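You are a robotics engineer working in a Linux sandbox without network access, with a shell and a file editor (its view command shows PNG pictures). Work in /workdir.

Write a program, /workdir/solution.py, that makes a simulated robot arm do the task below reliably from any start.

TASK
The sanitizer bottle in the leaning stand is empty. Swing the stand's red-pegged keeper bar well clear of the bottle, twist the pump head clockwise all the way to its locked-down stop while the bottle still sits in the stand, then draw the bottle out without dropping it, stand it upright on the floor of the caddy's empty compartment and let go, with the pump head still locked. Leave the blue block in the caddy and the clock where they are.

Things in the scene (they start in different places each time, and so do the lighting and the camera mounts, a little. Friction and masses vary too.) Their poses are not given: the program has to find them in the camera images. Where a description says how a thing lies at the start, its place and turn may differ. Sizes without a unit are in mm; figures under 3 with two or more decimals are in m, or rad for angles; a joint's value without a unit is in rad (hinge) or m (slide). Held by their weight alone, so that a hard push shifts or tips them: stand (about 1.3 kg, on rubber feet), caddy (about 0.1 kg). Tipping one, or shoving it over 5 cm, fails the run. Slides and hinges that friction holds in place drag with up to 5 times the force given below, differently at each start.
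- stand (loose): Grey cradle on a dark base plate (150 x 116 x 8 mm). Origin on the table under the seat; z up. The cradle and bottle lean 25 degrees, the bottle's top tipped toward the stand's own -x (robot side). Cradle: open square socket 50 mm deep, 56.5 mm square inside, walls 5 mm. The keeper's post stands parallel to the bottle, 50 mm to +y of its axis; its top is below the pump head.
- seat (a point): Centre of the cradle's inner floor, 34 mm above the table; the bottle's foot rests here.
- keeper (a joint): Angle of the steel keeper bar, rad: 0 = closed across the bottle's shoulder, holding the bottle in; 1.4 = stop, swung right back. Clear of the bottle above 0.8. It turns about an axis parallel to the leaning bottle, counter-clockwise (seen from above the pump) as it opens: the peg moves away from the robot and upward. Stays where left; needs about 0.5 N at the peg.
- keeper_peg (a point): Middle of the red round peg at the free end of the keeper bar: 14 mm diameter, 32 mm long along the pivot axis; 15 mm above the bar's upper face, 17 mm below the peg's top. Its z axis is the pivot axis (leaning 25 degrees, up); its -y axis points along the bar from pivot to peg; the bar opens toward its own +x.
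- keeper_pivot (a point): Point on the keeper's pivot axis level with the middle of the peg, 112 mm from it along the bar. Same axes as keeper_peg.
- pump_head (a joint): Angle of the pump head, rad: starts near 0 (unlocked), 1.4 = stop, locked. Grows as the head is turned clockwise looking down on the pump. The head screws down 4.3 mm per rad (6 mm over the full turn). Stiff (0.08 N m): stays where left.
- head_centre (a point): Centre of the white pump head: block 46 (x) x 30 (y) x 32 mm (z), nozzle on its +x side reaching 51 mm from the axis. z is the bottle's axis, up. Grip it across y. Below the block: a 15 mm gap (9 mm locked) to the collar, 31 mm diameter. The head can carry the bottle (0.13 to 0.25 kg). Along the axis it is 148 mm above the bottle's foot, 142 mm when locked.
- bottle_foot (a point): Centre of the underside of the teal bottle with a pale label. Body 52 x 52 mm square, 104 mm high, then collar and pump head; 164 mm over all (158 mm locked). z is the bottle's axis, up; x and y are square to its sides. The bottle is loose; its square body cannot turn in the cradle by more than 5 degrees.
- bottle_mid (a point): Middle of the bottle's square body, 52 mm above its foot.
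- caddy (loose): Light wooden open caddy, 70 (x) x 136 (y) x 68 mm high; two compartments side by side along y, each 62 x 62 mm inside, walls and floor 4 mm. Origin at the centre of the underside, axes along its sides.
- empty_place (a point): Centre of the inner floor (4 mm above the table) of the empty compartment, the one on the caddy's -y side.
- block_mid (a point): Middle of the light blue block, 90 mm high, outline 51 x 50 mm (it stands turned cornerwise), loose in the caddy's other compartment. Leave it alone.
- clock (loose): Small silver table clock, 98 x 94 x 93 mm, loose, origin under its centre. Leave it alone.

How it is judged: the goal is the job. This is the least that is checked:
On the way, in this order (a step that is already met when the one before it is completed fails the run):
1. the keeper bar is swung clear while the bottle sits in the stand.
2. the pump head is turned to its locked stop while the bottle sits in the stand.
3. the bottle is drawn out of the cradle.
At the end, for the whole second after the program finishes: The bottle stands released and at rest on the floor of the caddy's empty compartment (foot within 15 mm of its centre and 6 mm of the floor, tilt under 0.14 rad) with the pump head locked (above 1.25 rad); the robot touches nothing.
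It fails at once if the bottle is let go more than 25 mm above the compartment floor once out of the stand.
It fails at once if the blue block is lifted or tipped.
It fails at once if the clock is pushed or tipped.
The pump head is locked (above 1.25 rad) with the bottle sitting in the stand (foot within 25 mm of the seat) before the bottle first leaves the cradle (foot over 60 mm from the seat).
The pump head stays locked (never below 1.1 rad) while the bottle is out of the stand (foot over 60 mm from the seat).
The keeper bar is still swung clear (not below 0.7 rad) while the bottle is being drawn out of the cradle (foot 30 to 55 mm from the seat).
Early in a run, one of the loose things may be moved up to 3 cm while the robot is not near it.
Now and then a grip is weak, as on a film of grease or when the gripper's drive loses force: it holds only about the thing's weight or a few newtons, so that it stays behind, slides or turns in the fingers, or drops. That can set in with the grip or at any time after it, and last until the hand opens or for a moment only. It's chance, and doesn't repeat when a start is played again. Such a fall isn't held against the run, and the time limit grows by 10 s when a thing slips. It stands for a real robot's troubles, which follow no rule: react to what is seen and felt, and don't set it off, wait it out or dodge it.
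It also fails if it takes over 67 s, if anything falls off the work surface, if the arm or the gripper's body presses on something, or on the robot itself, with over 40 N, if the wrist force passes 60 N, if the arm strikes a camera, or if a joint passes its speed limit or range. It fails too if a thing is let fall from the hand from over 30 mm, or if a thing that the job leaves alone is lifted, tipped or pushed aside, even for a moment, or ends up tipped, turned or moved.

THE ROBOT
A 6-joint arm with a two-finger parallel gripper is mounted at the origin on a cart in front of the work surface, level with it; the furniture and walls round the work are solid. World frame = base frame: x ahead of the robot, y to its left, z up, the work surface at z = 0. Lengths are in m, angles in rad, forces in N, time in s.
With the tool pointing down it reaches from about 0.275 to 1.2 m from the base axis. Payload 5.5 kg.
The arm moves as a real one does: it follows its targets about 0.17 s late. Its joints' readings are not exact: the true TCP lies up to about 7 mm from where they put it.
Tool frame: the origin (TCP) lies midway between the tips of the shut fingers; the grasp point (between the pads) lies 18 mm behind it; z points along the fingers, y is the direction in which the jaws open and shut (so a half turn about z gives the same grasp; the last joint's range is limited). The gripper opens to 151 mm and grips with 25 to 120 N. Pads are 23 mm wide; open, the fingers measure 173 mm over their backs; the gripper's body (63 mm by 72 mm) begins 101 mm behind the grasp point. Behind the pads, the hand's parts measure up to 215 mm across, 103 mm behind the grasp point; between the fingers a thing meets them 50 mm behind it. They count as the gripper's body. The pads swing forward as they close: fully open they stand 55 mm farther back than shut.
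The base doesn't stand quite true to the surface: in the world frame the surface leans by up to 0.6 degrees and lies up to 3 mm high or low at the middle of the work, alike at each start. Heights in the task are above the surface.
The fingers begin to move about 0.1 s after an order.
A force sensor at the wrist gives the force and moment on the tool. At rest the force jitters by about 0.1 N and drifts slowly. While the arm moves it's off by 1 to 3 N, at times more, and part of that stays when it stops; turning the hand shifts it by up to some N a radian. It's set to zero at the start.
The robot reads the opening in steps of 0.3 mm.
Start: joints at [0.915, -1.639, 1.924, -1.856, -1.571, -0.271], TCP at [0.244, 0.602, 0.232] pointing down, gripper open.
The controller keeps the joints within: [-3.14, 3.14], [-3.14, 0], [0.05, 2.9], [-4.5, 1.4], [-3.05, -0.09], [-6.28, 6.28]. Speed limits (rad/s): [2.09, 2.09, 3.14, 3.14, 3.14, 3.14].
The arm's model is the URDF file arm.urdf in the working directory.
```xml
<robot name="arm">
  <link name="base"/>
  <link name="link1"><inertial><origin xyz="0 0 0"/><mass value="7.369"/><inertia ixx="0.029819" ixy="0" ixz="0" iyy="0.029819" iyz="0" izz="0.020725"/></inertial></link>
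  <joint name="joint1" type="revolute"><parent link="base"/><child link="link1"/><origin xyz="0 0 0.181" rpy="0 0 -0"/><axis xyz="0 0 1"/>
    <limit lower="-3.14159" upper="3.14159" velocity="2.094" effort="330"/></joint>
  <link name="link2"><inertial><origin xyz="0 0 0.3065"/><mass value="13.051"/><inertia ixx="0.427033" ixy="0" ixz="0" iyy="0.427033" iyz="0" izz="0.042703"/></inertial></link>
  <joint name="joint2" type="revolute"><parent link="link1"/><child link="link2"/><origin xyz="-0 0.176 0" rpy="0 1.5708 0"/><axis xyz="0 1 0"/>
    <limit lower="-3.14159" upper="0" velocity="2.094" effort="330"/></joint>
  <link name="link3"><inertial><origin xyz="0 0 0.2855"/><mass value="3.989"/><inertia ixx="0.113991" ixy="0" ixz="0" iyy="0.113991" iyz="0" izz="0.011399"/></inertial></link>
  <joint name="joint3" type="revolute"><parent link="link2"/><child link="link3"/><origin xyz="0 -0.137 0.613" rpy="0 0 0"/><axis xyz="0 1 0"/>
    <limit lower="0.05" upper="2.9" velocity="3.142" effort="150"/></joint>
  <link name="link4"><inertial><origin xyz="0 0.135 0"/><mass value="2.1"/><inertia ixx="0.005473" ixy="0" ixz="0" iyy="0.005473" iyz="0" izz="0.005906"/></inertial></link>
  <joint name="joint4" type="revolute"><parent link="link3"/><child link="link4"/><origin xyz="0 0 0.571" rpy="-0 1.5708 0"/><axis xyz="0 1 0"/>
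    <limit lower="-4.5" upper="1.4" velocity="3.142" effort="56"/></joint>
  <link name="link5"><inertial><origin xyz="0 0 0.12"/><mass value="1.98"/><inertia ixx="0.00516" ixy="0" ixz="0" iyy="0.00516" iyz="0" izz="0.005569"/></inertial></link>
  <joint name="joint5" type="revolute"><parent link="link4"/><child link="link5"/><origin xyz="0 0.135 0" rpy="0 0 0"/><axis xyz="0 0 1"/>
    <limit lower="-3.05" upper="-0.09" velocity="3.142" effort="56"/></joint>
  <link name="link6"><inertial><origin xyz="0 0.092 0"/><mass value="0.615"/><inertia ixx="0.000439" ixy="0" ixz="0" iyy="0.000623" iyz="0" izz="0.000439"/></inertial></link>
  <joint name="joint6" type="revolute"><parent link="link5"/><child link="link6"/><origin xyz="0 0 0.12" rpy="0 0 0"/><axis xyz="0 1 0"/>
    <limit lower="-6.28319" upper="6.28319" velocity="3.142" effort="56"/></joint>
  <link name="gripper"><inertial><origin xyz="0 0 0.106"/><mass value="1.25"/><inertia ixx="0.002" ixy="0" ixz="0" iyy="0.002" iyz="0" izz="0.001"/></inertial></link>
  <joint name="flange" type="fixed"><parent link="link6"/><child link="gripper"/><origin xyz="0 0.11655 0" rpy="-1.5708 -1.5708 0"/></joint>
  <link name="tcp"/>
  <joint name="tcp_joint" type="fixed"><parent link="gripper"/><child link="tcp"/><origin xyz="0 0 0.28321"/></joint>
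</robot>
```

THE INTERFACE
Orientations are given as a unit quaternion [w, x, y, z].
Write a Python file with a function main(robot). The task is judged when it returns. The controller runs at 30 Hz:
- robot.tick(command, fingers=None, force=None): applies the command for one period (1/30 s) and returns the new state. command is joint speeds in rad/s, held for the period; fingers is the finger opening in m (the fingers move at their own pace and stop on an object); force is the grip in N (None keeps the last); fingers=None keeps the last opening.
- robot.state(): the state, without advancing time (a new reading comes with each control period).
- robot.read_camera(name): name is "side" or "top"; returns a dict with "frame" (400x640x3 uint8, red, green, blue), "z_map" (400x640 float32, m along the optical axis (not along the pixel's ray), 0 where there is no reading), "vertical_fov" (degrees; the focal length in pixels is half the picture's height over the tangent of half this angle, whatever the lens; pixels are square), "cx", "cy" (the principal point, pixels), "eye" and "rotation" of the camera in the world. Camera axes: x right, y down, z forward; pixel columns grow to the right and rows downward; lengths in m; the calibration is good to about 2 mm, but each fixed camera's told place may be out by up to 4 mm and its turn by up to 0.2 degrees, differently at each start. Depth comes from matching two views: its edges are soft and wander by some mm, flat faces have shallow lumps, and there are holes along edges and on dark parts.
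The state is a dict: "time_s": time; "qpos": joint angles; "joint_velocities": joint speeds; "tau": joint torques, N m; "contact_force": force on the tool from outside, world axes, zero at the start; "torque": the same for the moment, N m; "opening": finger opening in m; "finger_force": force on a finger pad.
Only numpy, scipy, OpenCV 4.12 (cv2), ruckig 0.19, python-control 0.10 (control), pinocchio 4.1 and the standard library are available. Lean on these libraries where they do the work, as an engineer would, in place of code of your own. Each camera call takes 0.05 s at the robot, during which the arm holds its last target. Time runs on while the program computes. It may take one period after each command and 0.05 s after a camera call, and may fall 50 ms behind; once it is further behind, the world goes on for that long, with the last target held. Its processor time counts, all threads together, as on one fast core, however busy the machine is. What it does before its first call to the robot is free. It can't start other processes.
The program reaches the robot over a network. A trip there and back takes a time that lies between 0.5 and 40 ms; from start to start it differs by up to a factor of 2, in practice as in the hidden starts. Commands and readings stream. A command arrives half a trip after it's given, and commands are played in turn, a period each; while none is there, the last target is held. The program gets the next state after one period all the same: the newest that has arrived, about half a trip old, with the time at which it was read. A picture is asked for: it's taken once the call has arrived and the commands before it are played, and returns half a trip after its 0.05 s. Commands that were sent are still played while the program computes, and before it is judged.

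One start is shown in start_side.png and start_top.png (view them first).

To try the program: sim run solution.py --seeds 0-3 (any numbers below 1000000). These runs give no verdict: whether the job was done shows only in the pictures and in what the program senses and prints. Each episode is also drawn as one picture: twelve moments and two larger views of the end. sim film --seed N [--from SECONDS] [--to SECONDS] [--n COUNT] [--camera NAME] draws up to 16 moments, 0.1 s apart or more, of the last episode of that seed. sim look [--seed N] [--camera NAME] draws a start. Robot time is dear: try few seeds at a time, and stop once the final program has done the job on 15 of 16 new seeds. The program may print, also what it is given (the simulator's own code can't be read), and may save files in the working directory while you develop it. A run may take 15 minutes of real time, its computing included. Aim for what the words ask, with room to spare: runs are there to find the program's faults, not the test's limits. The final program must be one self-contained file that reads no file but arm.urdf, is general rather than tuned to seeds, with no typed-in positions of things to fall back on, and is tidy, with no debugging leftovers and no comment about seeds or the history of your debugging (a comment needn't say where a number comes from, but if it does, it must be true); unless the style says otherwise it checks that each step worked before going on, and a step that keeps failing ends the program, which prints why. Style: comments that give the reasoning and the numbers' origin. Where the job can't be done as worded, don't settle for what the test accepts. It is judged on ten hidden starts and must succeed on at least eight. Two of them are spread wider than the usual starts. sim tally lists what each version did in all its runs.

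View /workdir/start_side.png

View /workdir/start_top.png

```bash
cd /workdir; ls -la; sim --help; sim run --help; cat arm.urdf | head -50; nproc; python -V
```

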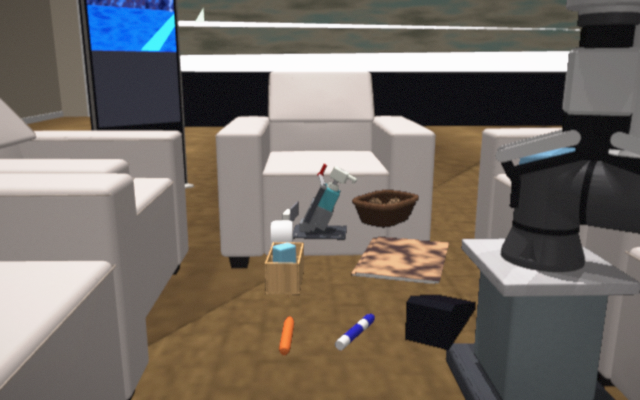

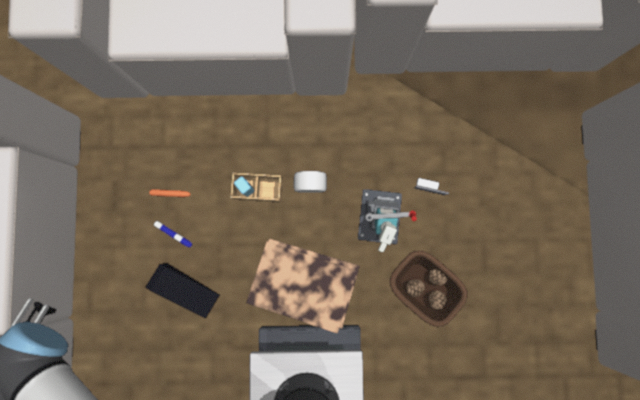

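```text
total 692
drwxr-xr-x  3 agent agent   4096 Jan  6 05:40 .
drwxr-xr-x 23 root  root    4096 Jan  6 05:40 ..
-rw-r--r--  1 agent agent   2863 Jan  1  1970 arm.urdf
drwxr-xr-x  2 agent agent   4096 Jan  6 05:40 pics
-rw-r--r--  1 agent agent 326921 Jan  1  1970 start_side.png
-rw-r--r--  1 agent agent 362773 Jan  1  1970 start_top.png
usage: sim [-h] {run,look,film,tally} ...

positional arguments:
  {run,look,film,tally}

options:
  -h, --help            show this help message and exit
usage: sim run [-h] [--seeds SEEDS] [--film] program

positional arguments:
  program

options:
  -h, --help     show this help message and exit
  --seeds SEEDS
  --film
<robot name="arm">
  <link name="base"/>
  <link name="link1"><inertial><origin xyz="0 0 0"/><mass value="7.369"/><inertia ixx="0.029819" ixy="0" ixz="0" iyy="0.029819" iyz="0" izz="0.020725"/></inertial></link>
  <joint name="joint1" type="revolute"><parent link="base"/><child link="link1"/><origin xyz="0 0 0.181" rpy="0 0 -0"/><axis xyz="0 0 1"/>
    <limit lower="-3.14159" upper="3.14159" velocity="2.094" effort="330"/></joint>
  <link name="link2"><inertial><origin xyz="0 0 0.3065"/><mass value="13.051"/><inertia ixx="0.427033" ixy="0" ixz="0" iyy="0.427033" iyz="0" izz="0.042703"/></inertial></link>
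  <joint name="joint2" type="revolute"><parent link="link1"/><child link="link2"/><origin xyz="-0 0.176 0" rpy="0 1.5708 0"/><axis xyz="0 1 0"/>
    <limit lower="-3.14159" upper="0" velocity="2.094" effort="330"/></joint>
  <link name="link3"><inertial><origin xyz="0 0 0.2855"/><mass value="3.989"/><inertia ixx="0.113991" ixy="0" ixz="0" iyy="0.113991" iyz="0" izz="0.011399"/></inertial></link>
  <joint name="joint3" type="revolute"><parent link="link2"/><child link="link3"/><origin xyz="0 -0.137 0.613" rpy="0 0 0"/><axis xyz="0 1 0"/>
    <limit lower="0.05" upper="2.9" velocity="3.142" effort="150"/></joint>
  <link name="link4"><inertial><origin xyz="0 0.135 0"/><mass value="2.1"/><inertia ixx="0.005473" ixy="0" ixz="0" iyy="0.005473" iyz="0" izz="0.005906"/></inertial></link>
  <joint name="joint4" type="revolute"><parent link="link3"/><child link="link4"/><origin xyz="0 0 0.571" rpy="-0 1.5708 0"/><axis xyz="0 1 0"/>
    <limit lower="-4.5" upper="1.4" velocity="3.142" effort="56"/></joint>
  <link name="link5"><inertial><origin xyz="0 0 0.12"/><mass value="1.98"/><inertia ixx="0.00516" ixy="0" ixz="0" iyy="0.00516" iyz="0" izz="0.005569"/></inertial></link>
  <joint name="joint5" type="revolute"><parent link="link4"/><child link="link5"/><origin xyz="0 0.135 0" rpy="0 0 0"/><axis xyz="0 0 1"/>
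    <limit lower="-3.05" upper="-0.09" velocity="3.142" effort="56"/></joint>
  <link name="link6"><inertial><origin xyz="0 0.092 0"/><mass value="0.615"/><inertia ixx="0.000439" ixy="0" ixz="0" iyy="0.000623" iyz="0" izz="0.000439"/></inertial></link>
  <joint name="joint6" type="revolute"><parent link="link5"/><child link="link6"/><origin xyz="0 0 0.12" rpy="0 0 0"/><axis xyz="0 1 0"/>
    <limit lower="-6.28319" upper="6.28319" velocity="3.142" effort="56"/></joint>
  <link name="gripper"><inertial><origin xyz="0 0 0.106"/><mass value="1.25"/><inertia ixx="0.002" ixy="0" ixz="0" iyy="0.002" iyz="0" izz="0.001"/></inertial></link>
  <joint name="flange" type="fixed"><parent link="link6"/><child link="gripper"/><origin xyz="0 0.11655 0" rpy="-1.5708 -1.5708 0"/></joint>
  <link name="tcp"/>
  <joint name="tcp_joint" type="fixed"><parent link="gripper"/><child link="tcp"/><origin xyz="0 0 0.28321"/></joint>
</robot>4
Python 3.13.15
```

```bash
cd /workdir; ls pics; sim look --help; sim film --help; mkdir -p dev data; cat > dev/cap.py <<'E'
import numpy as np, pickle, time, os
def main(robot):
    out=[]
    for i in range(6):
        out.append({n:robot.read_camera(n) for n in ("top","side")})
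    s=robot.state()
    k=len(os.listdir('/workdir/data')) if os.path.isdir('/workdir/data') else 0
    print(s, os.getcwd())
    for n in ("top","side"): print({a:b for a,b in out[0][n].items() if a not in('frame','z_map')})
    pickle.dump((out,s),open('cap_%d.pkl'%int(abs(out[0]['top']['eye'][0])*1e6),'wb'))
E
time sim run dev/cap.py --seeds 0-1; ls . pics
```

```text
usage: sim look [-h] [--seed SEED] [--camera CAMERA]

options:
  -h, --help       show this help message and exit
  --seed SEED
  --camera CAMERA
usage: sim film [-h] [--seed SEED] [--from START] [--to STOP] [--n N]
                [--camera CAMERA]

options:
  -h, --help       show this help message and exit
  --seed SEED
  --from START
  --to STOP
  --n N
  --camera CAMERA
seed 0: ran (2.02 s)
  peaks (forces smoothed over 0.04 s; joint_speed as a share of its limit): {'wrist_N': 0.03, 'joint_speed': 0.0}
  printed:
    {'time_s': 0.7167, 'qpos': array([ 0.91500014, -1.63869997,  1.92419881, -1.85629874, -1.57080011,
           -0.27100101]), 'joint_velocities': array([-0.00022953,  0.00056523,  0.00157912, -0.00135806,  0.00031356,
           -0.00014143]), 'tau': array([-3.39499787e-01, -4.05973213e+01, -4.71341048e+01, -4.54014679e+00,
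           -1.56943696e-02,  2.95372220e-02]), 'contact_force': array([0.0085717 , 0.07353804, 0.07498523]), 'torque': array([-0.00922038,  0.00755674,  0.00134156]), 'finger_force': 0.0, 'opening': 0.15092} /workdir
    {'vertical_fov': 44.62200960059367, 'cx': 327.10258314529773, 'cy': 199.04964555614643, 'eye': array([ 0.44989568, -0.05229963,  1.43032317]), 'rotation': array([-0.03164631,  0.7078477 , -0.70492528,  0.03210125])}
    {'vertical_fov': 40.441575565545016, 'cx': 317.39542915139066, 'cy': 203.91218439366412, 'eye': array([0.55622717, 1.21992507, 0.41999471]), 'rotation': array([ 0.00144836,  0.00474411,  0.78179252, -0.62351892])}
seed 1: ran (2.02 s)
  peaks (forces smoothed over 0.04 s; joint_speed as a share of its limit): {'wrist_N': 0.03, 'joint_speed': 0.0}
  printed:
    {'time_s': 0.725, 'qpos': array([ 0.91500073, -1.63869935,  1.92419919, -1.85629912, -1.57079993,
           -0.27100006]), 'joint_velocities': array([-5.04683992e-05, -1.82765190e-03, -4.99966749e-04,  4.93364052e-04,
           -8.10262897e-04,  3.31661871e-04]), 'tau': array([-3.73155603e-01, -4.05427791e+01, -4.71355534e+01, -4.50095174e+00,
           -3.94869498e-03,  5.79119441e-03]), 'contact_force': array([-0.00929866, -0.08789343, -0.34219133]), 'torque': array([-0.00413885,  0.00343142,  0.00321011]), 'finger_force': 0.0, 'opening': 0.15092} /workdir
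    {'vertical_fov': 44.62200960059367, 'cx': 327.10258314529773, 'cy': 199.04964555614643, 'eye': array([ 0.45212611, -0.06374213,  1.42740046]), 'rotation': array([ 0.02094104, -0.69993453,  0.71345058, -0.02532593])}
    {'vertical_fov': 40.441575565545016, 'cx': 317.39542915139066, 'cy': 203.91218439366412, 'eye': array([0.57390603, 1.22510046, 0.44284531]), 'rotation': array([-0.00551814,  0.00888626,  0.7887896 , -0.61457429])}
2 run
.:
arm.urdf
cap_449895.pkl
cap_452126.pkl
data
dev
pics
start_side.png
start_top.png

pics:

real	0m8.295s
user	0m0.019s
sys	0m0.011s
```

```bash
cd /workdir; rm cap_*; sed -i "s/print(s, os.getcwd())/pass/; /for n in (\"top\",\"side\"): print/d" dev/cap.py; sim run dev/cap.py --seeds 0-11 >/dev/null; i=0; for f in $(ls -tr cap_*); do mv $f data/c$i.pkl; i=$((i+1)); done; ls data
cat > dev/v.py <<'E'
import pickle,cv2,numpy as np,sys
from scipy.spatial.transform import Rotation as R
def cloud(c,z=None):
    z=c['z_map'] if z is None else z
    f=200/np.tan(np.radians(c['vertical_fov'])/2)
    v,u=np.mgrid[:400,:640]
    P=np.stack([(u-c['cx'])/f*z,(v-c['cy'])/f*z,z],-1)
    return P@R.from_quat(c['rotation'],scalar_first=True).as_matrix().T+c['eye']
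if __name__=='__main__':
  for n in('top','side'):
    ims=[]
    for i in range(12):
        o,s=pickle.load(open(f'data/c{i}.pkl','rb'))
        ims.append(o[0][n]['frame'][...,::-1])
    cv2.imwrite(f'dev/all_{n}.png',np.vstack([np.hstack(ims[k:k+3]) for k in range(0,12,3)]))
  o,s=pickle.load(open(f'data/c0.pkl','rb'))
  rows=[]
  for n,sl in(('top',np.s_[140:280,220:460]),('side',np.s_[150:290,200:440])):
    c=o[0][n];P=cloud(c)
    h=cv2.applyColorMap(np.uint8(np.clip((P[...,2]+.03)/.25,0,1)*255),cv2.COLORMAP_TURBO);h[c['z_map']==0]=0
    rows.append(np.hstack([cv2.resize(x[sl],None,fx=4,fy=4,interpolation=0) for x in (c['frame'][...,::-1],h)]))
  cv2.imwrite('dev/z.png',np.vstack(rows))
E
python dev/v.py
```

View /workdir/dev/all_top.png

View /workdir/dev/all_side.png

View /workdir/dev/z.png

```text
c0.pkl
c1.pkl
c10.pkl
c11.pkl
c2.pkl
c3.pkl
c4.pkl
c5.pkl
c6.pkl
c7.pkl
c8.pkl
c9.pkl
```

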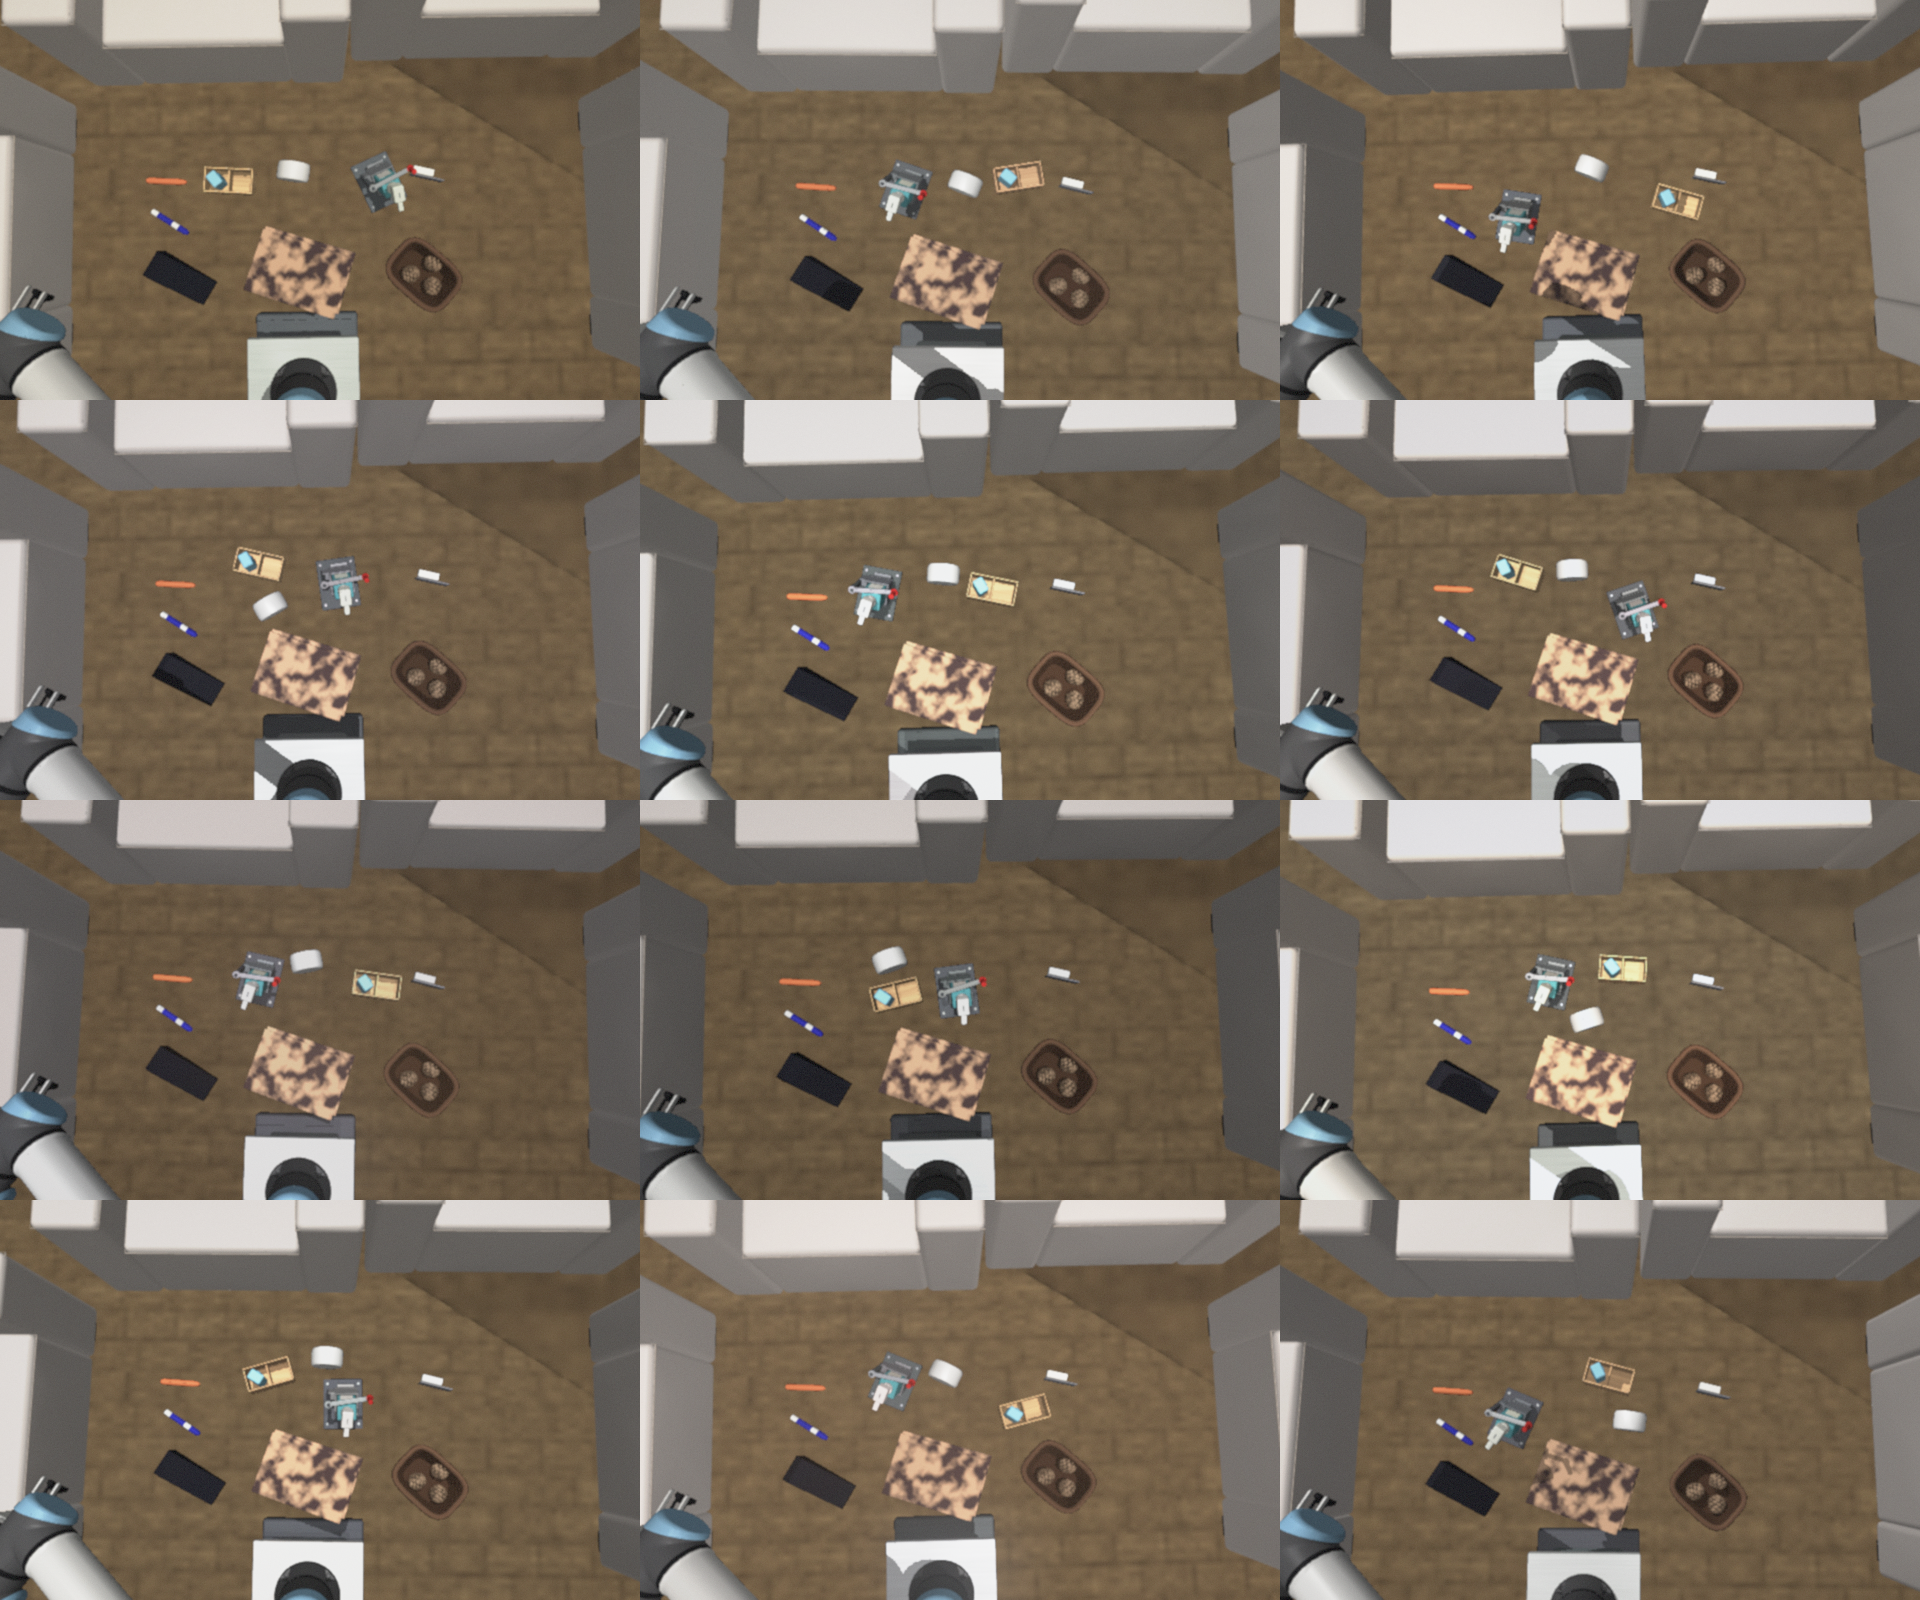

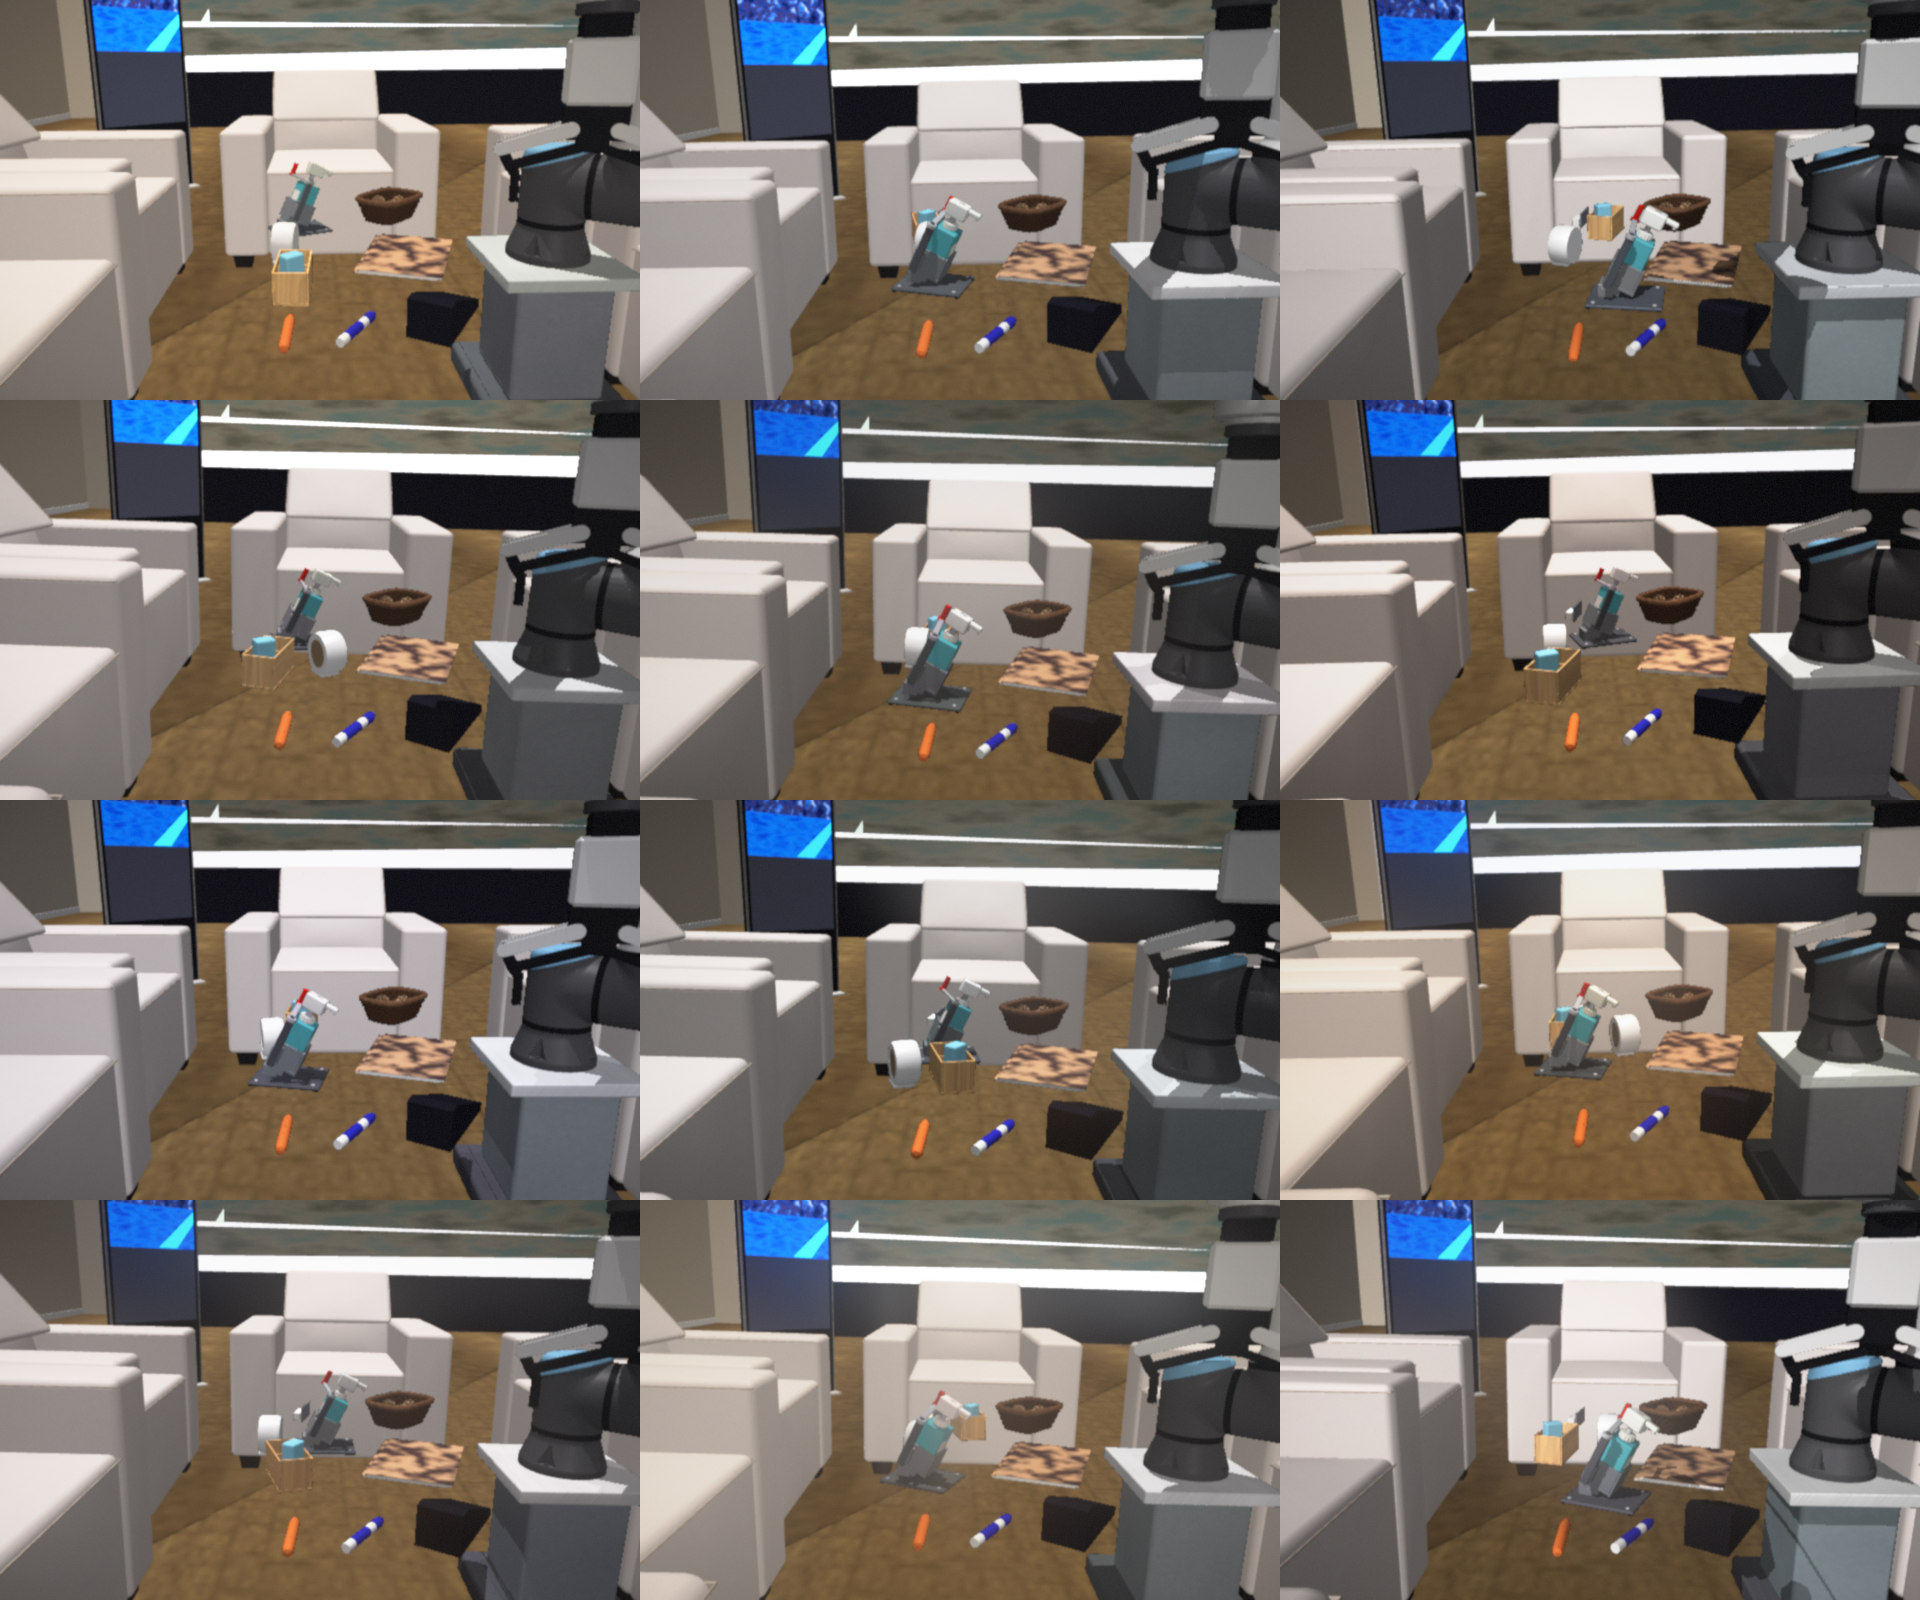

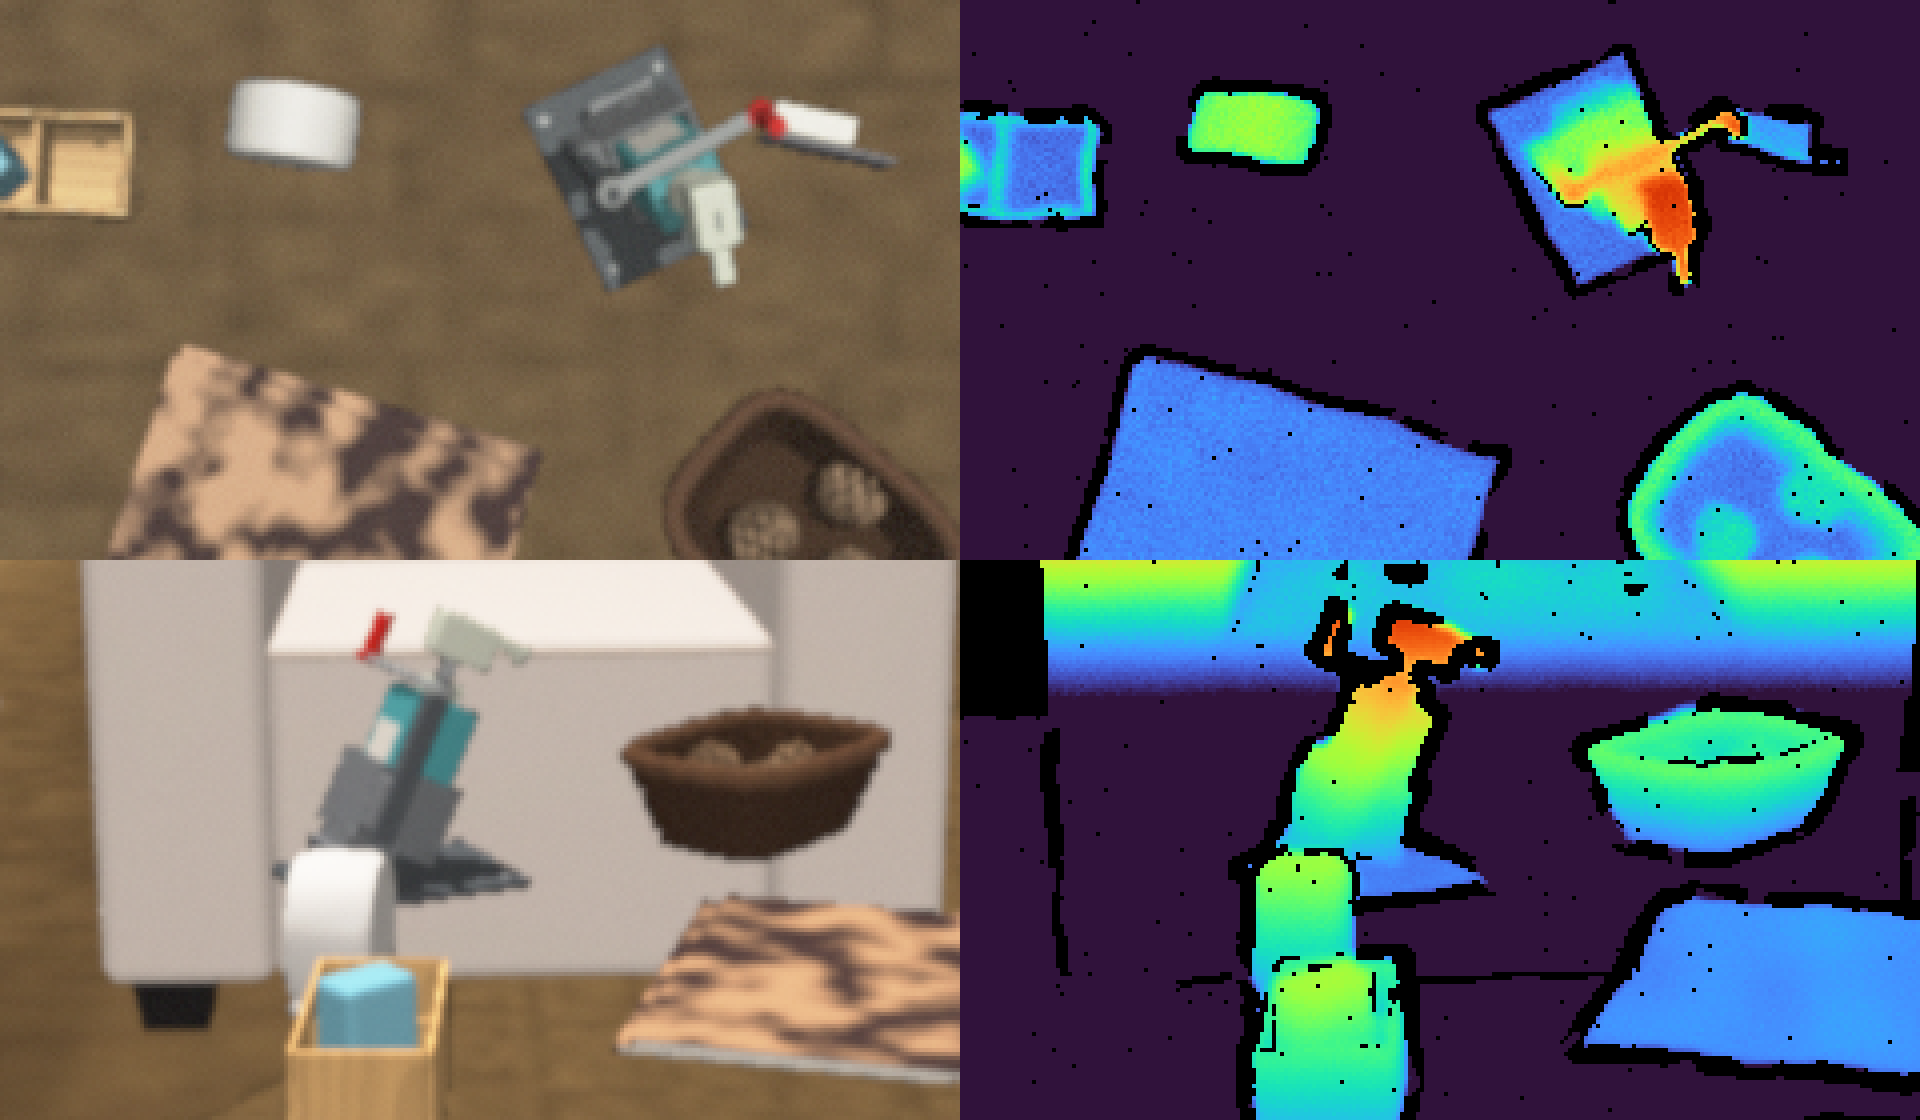

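```bash
cd /workdir; cat > dev/v2.py <<'E'
from v import *
def proj(c,P):
    f=200/np.tan(np.radians(c['vertical_fov'])/2)
    p=(np.asarray(P)-c['eye'])@R.from_quat(c['rotation'],scalar_first=True).as_matrix()
    return np.stack([p[...,0]/p[...,2]*f+c['cx'],p[...,1]/p[...,2]*f+c['cy']],-1)
rows=[[],[],[]]
for i in (2,3,4,11):
    o,s=pickle.load(open(f'data/c{i}.pkl','rb'))
    c=o[0]['top'];P=cloud(c);im=c['frame'].astype(int)
    m=(P[...,2]>.12)&(P[...,2]<.25)&(c['z_map']>0)&(abs(P[...,1])<.4)&(P[...,0]>.3)&(P[...,0]<.7)
    p=P[m].mean(0)+[.03,0,-.07]
    m=(P[...,2]>.07)&(P[...,2]<.11)&(c['z_map']>0)&(im[...,2]>im[...,0]+40)&(np.linalg.norm(P-p,axis=-1)>.1)
    pc=P[m].mean(0)+[0,-.03,-.04]
    for k,(n,pp,h) in enumerate((('top',p,40),('side',p,60),('top',pc,40))):
        u,v=proj(o[0][n],pp).astype(int)
        a=np.mean([x[n]['frame'] for x in o],0).astype('uint8')[v-h:v+h,u-h:u+h,::-1]
        rows[k].append(cv2.resize(a,(480,480),interpolation=cv2.INTER_CUBIC))
    for n in('top','side'):
        Z=np.array([x[n]['z_map'] for x in o]);ok=(Z>0).all(0)&(abs(cloud(o[0][n])[...,2])<.05)&(Z[0]<1.6)
        print(n,np.median(Z.std(0)[ok]),np.array([x[n]['frame'] for x in o]).std(0).mean())
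cv2.imwrite('dev/z.png',np.vstack([np.hstack(r) for r in rows]))
E
python dev/v2.py
```

View /workdir/dev/z.png

```text
top 0.002996577 1.477069642374906
side 0.002332834 0.9744994430124313
top 0.0029745682 1.4811232843211302
side 0.0024018825 0.9402587602196282
top 0.002901796 1.447071965678247
side 0.0023779916 0.9186892207516639
top 0.0029150308 1.5082924366749475
side 0.002338753 0.8899881892098908
```

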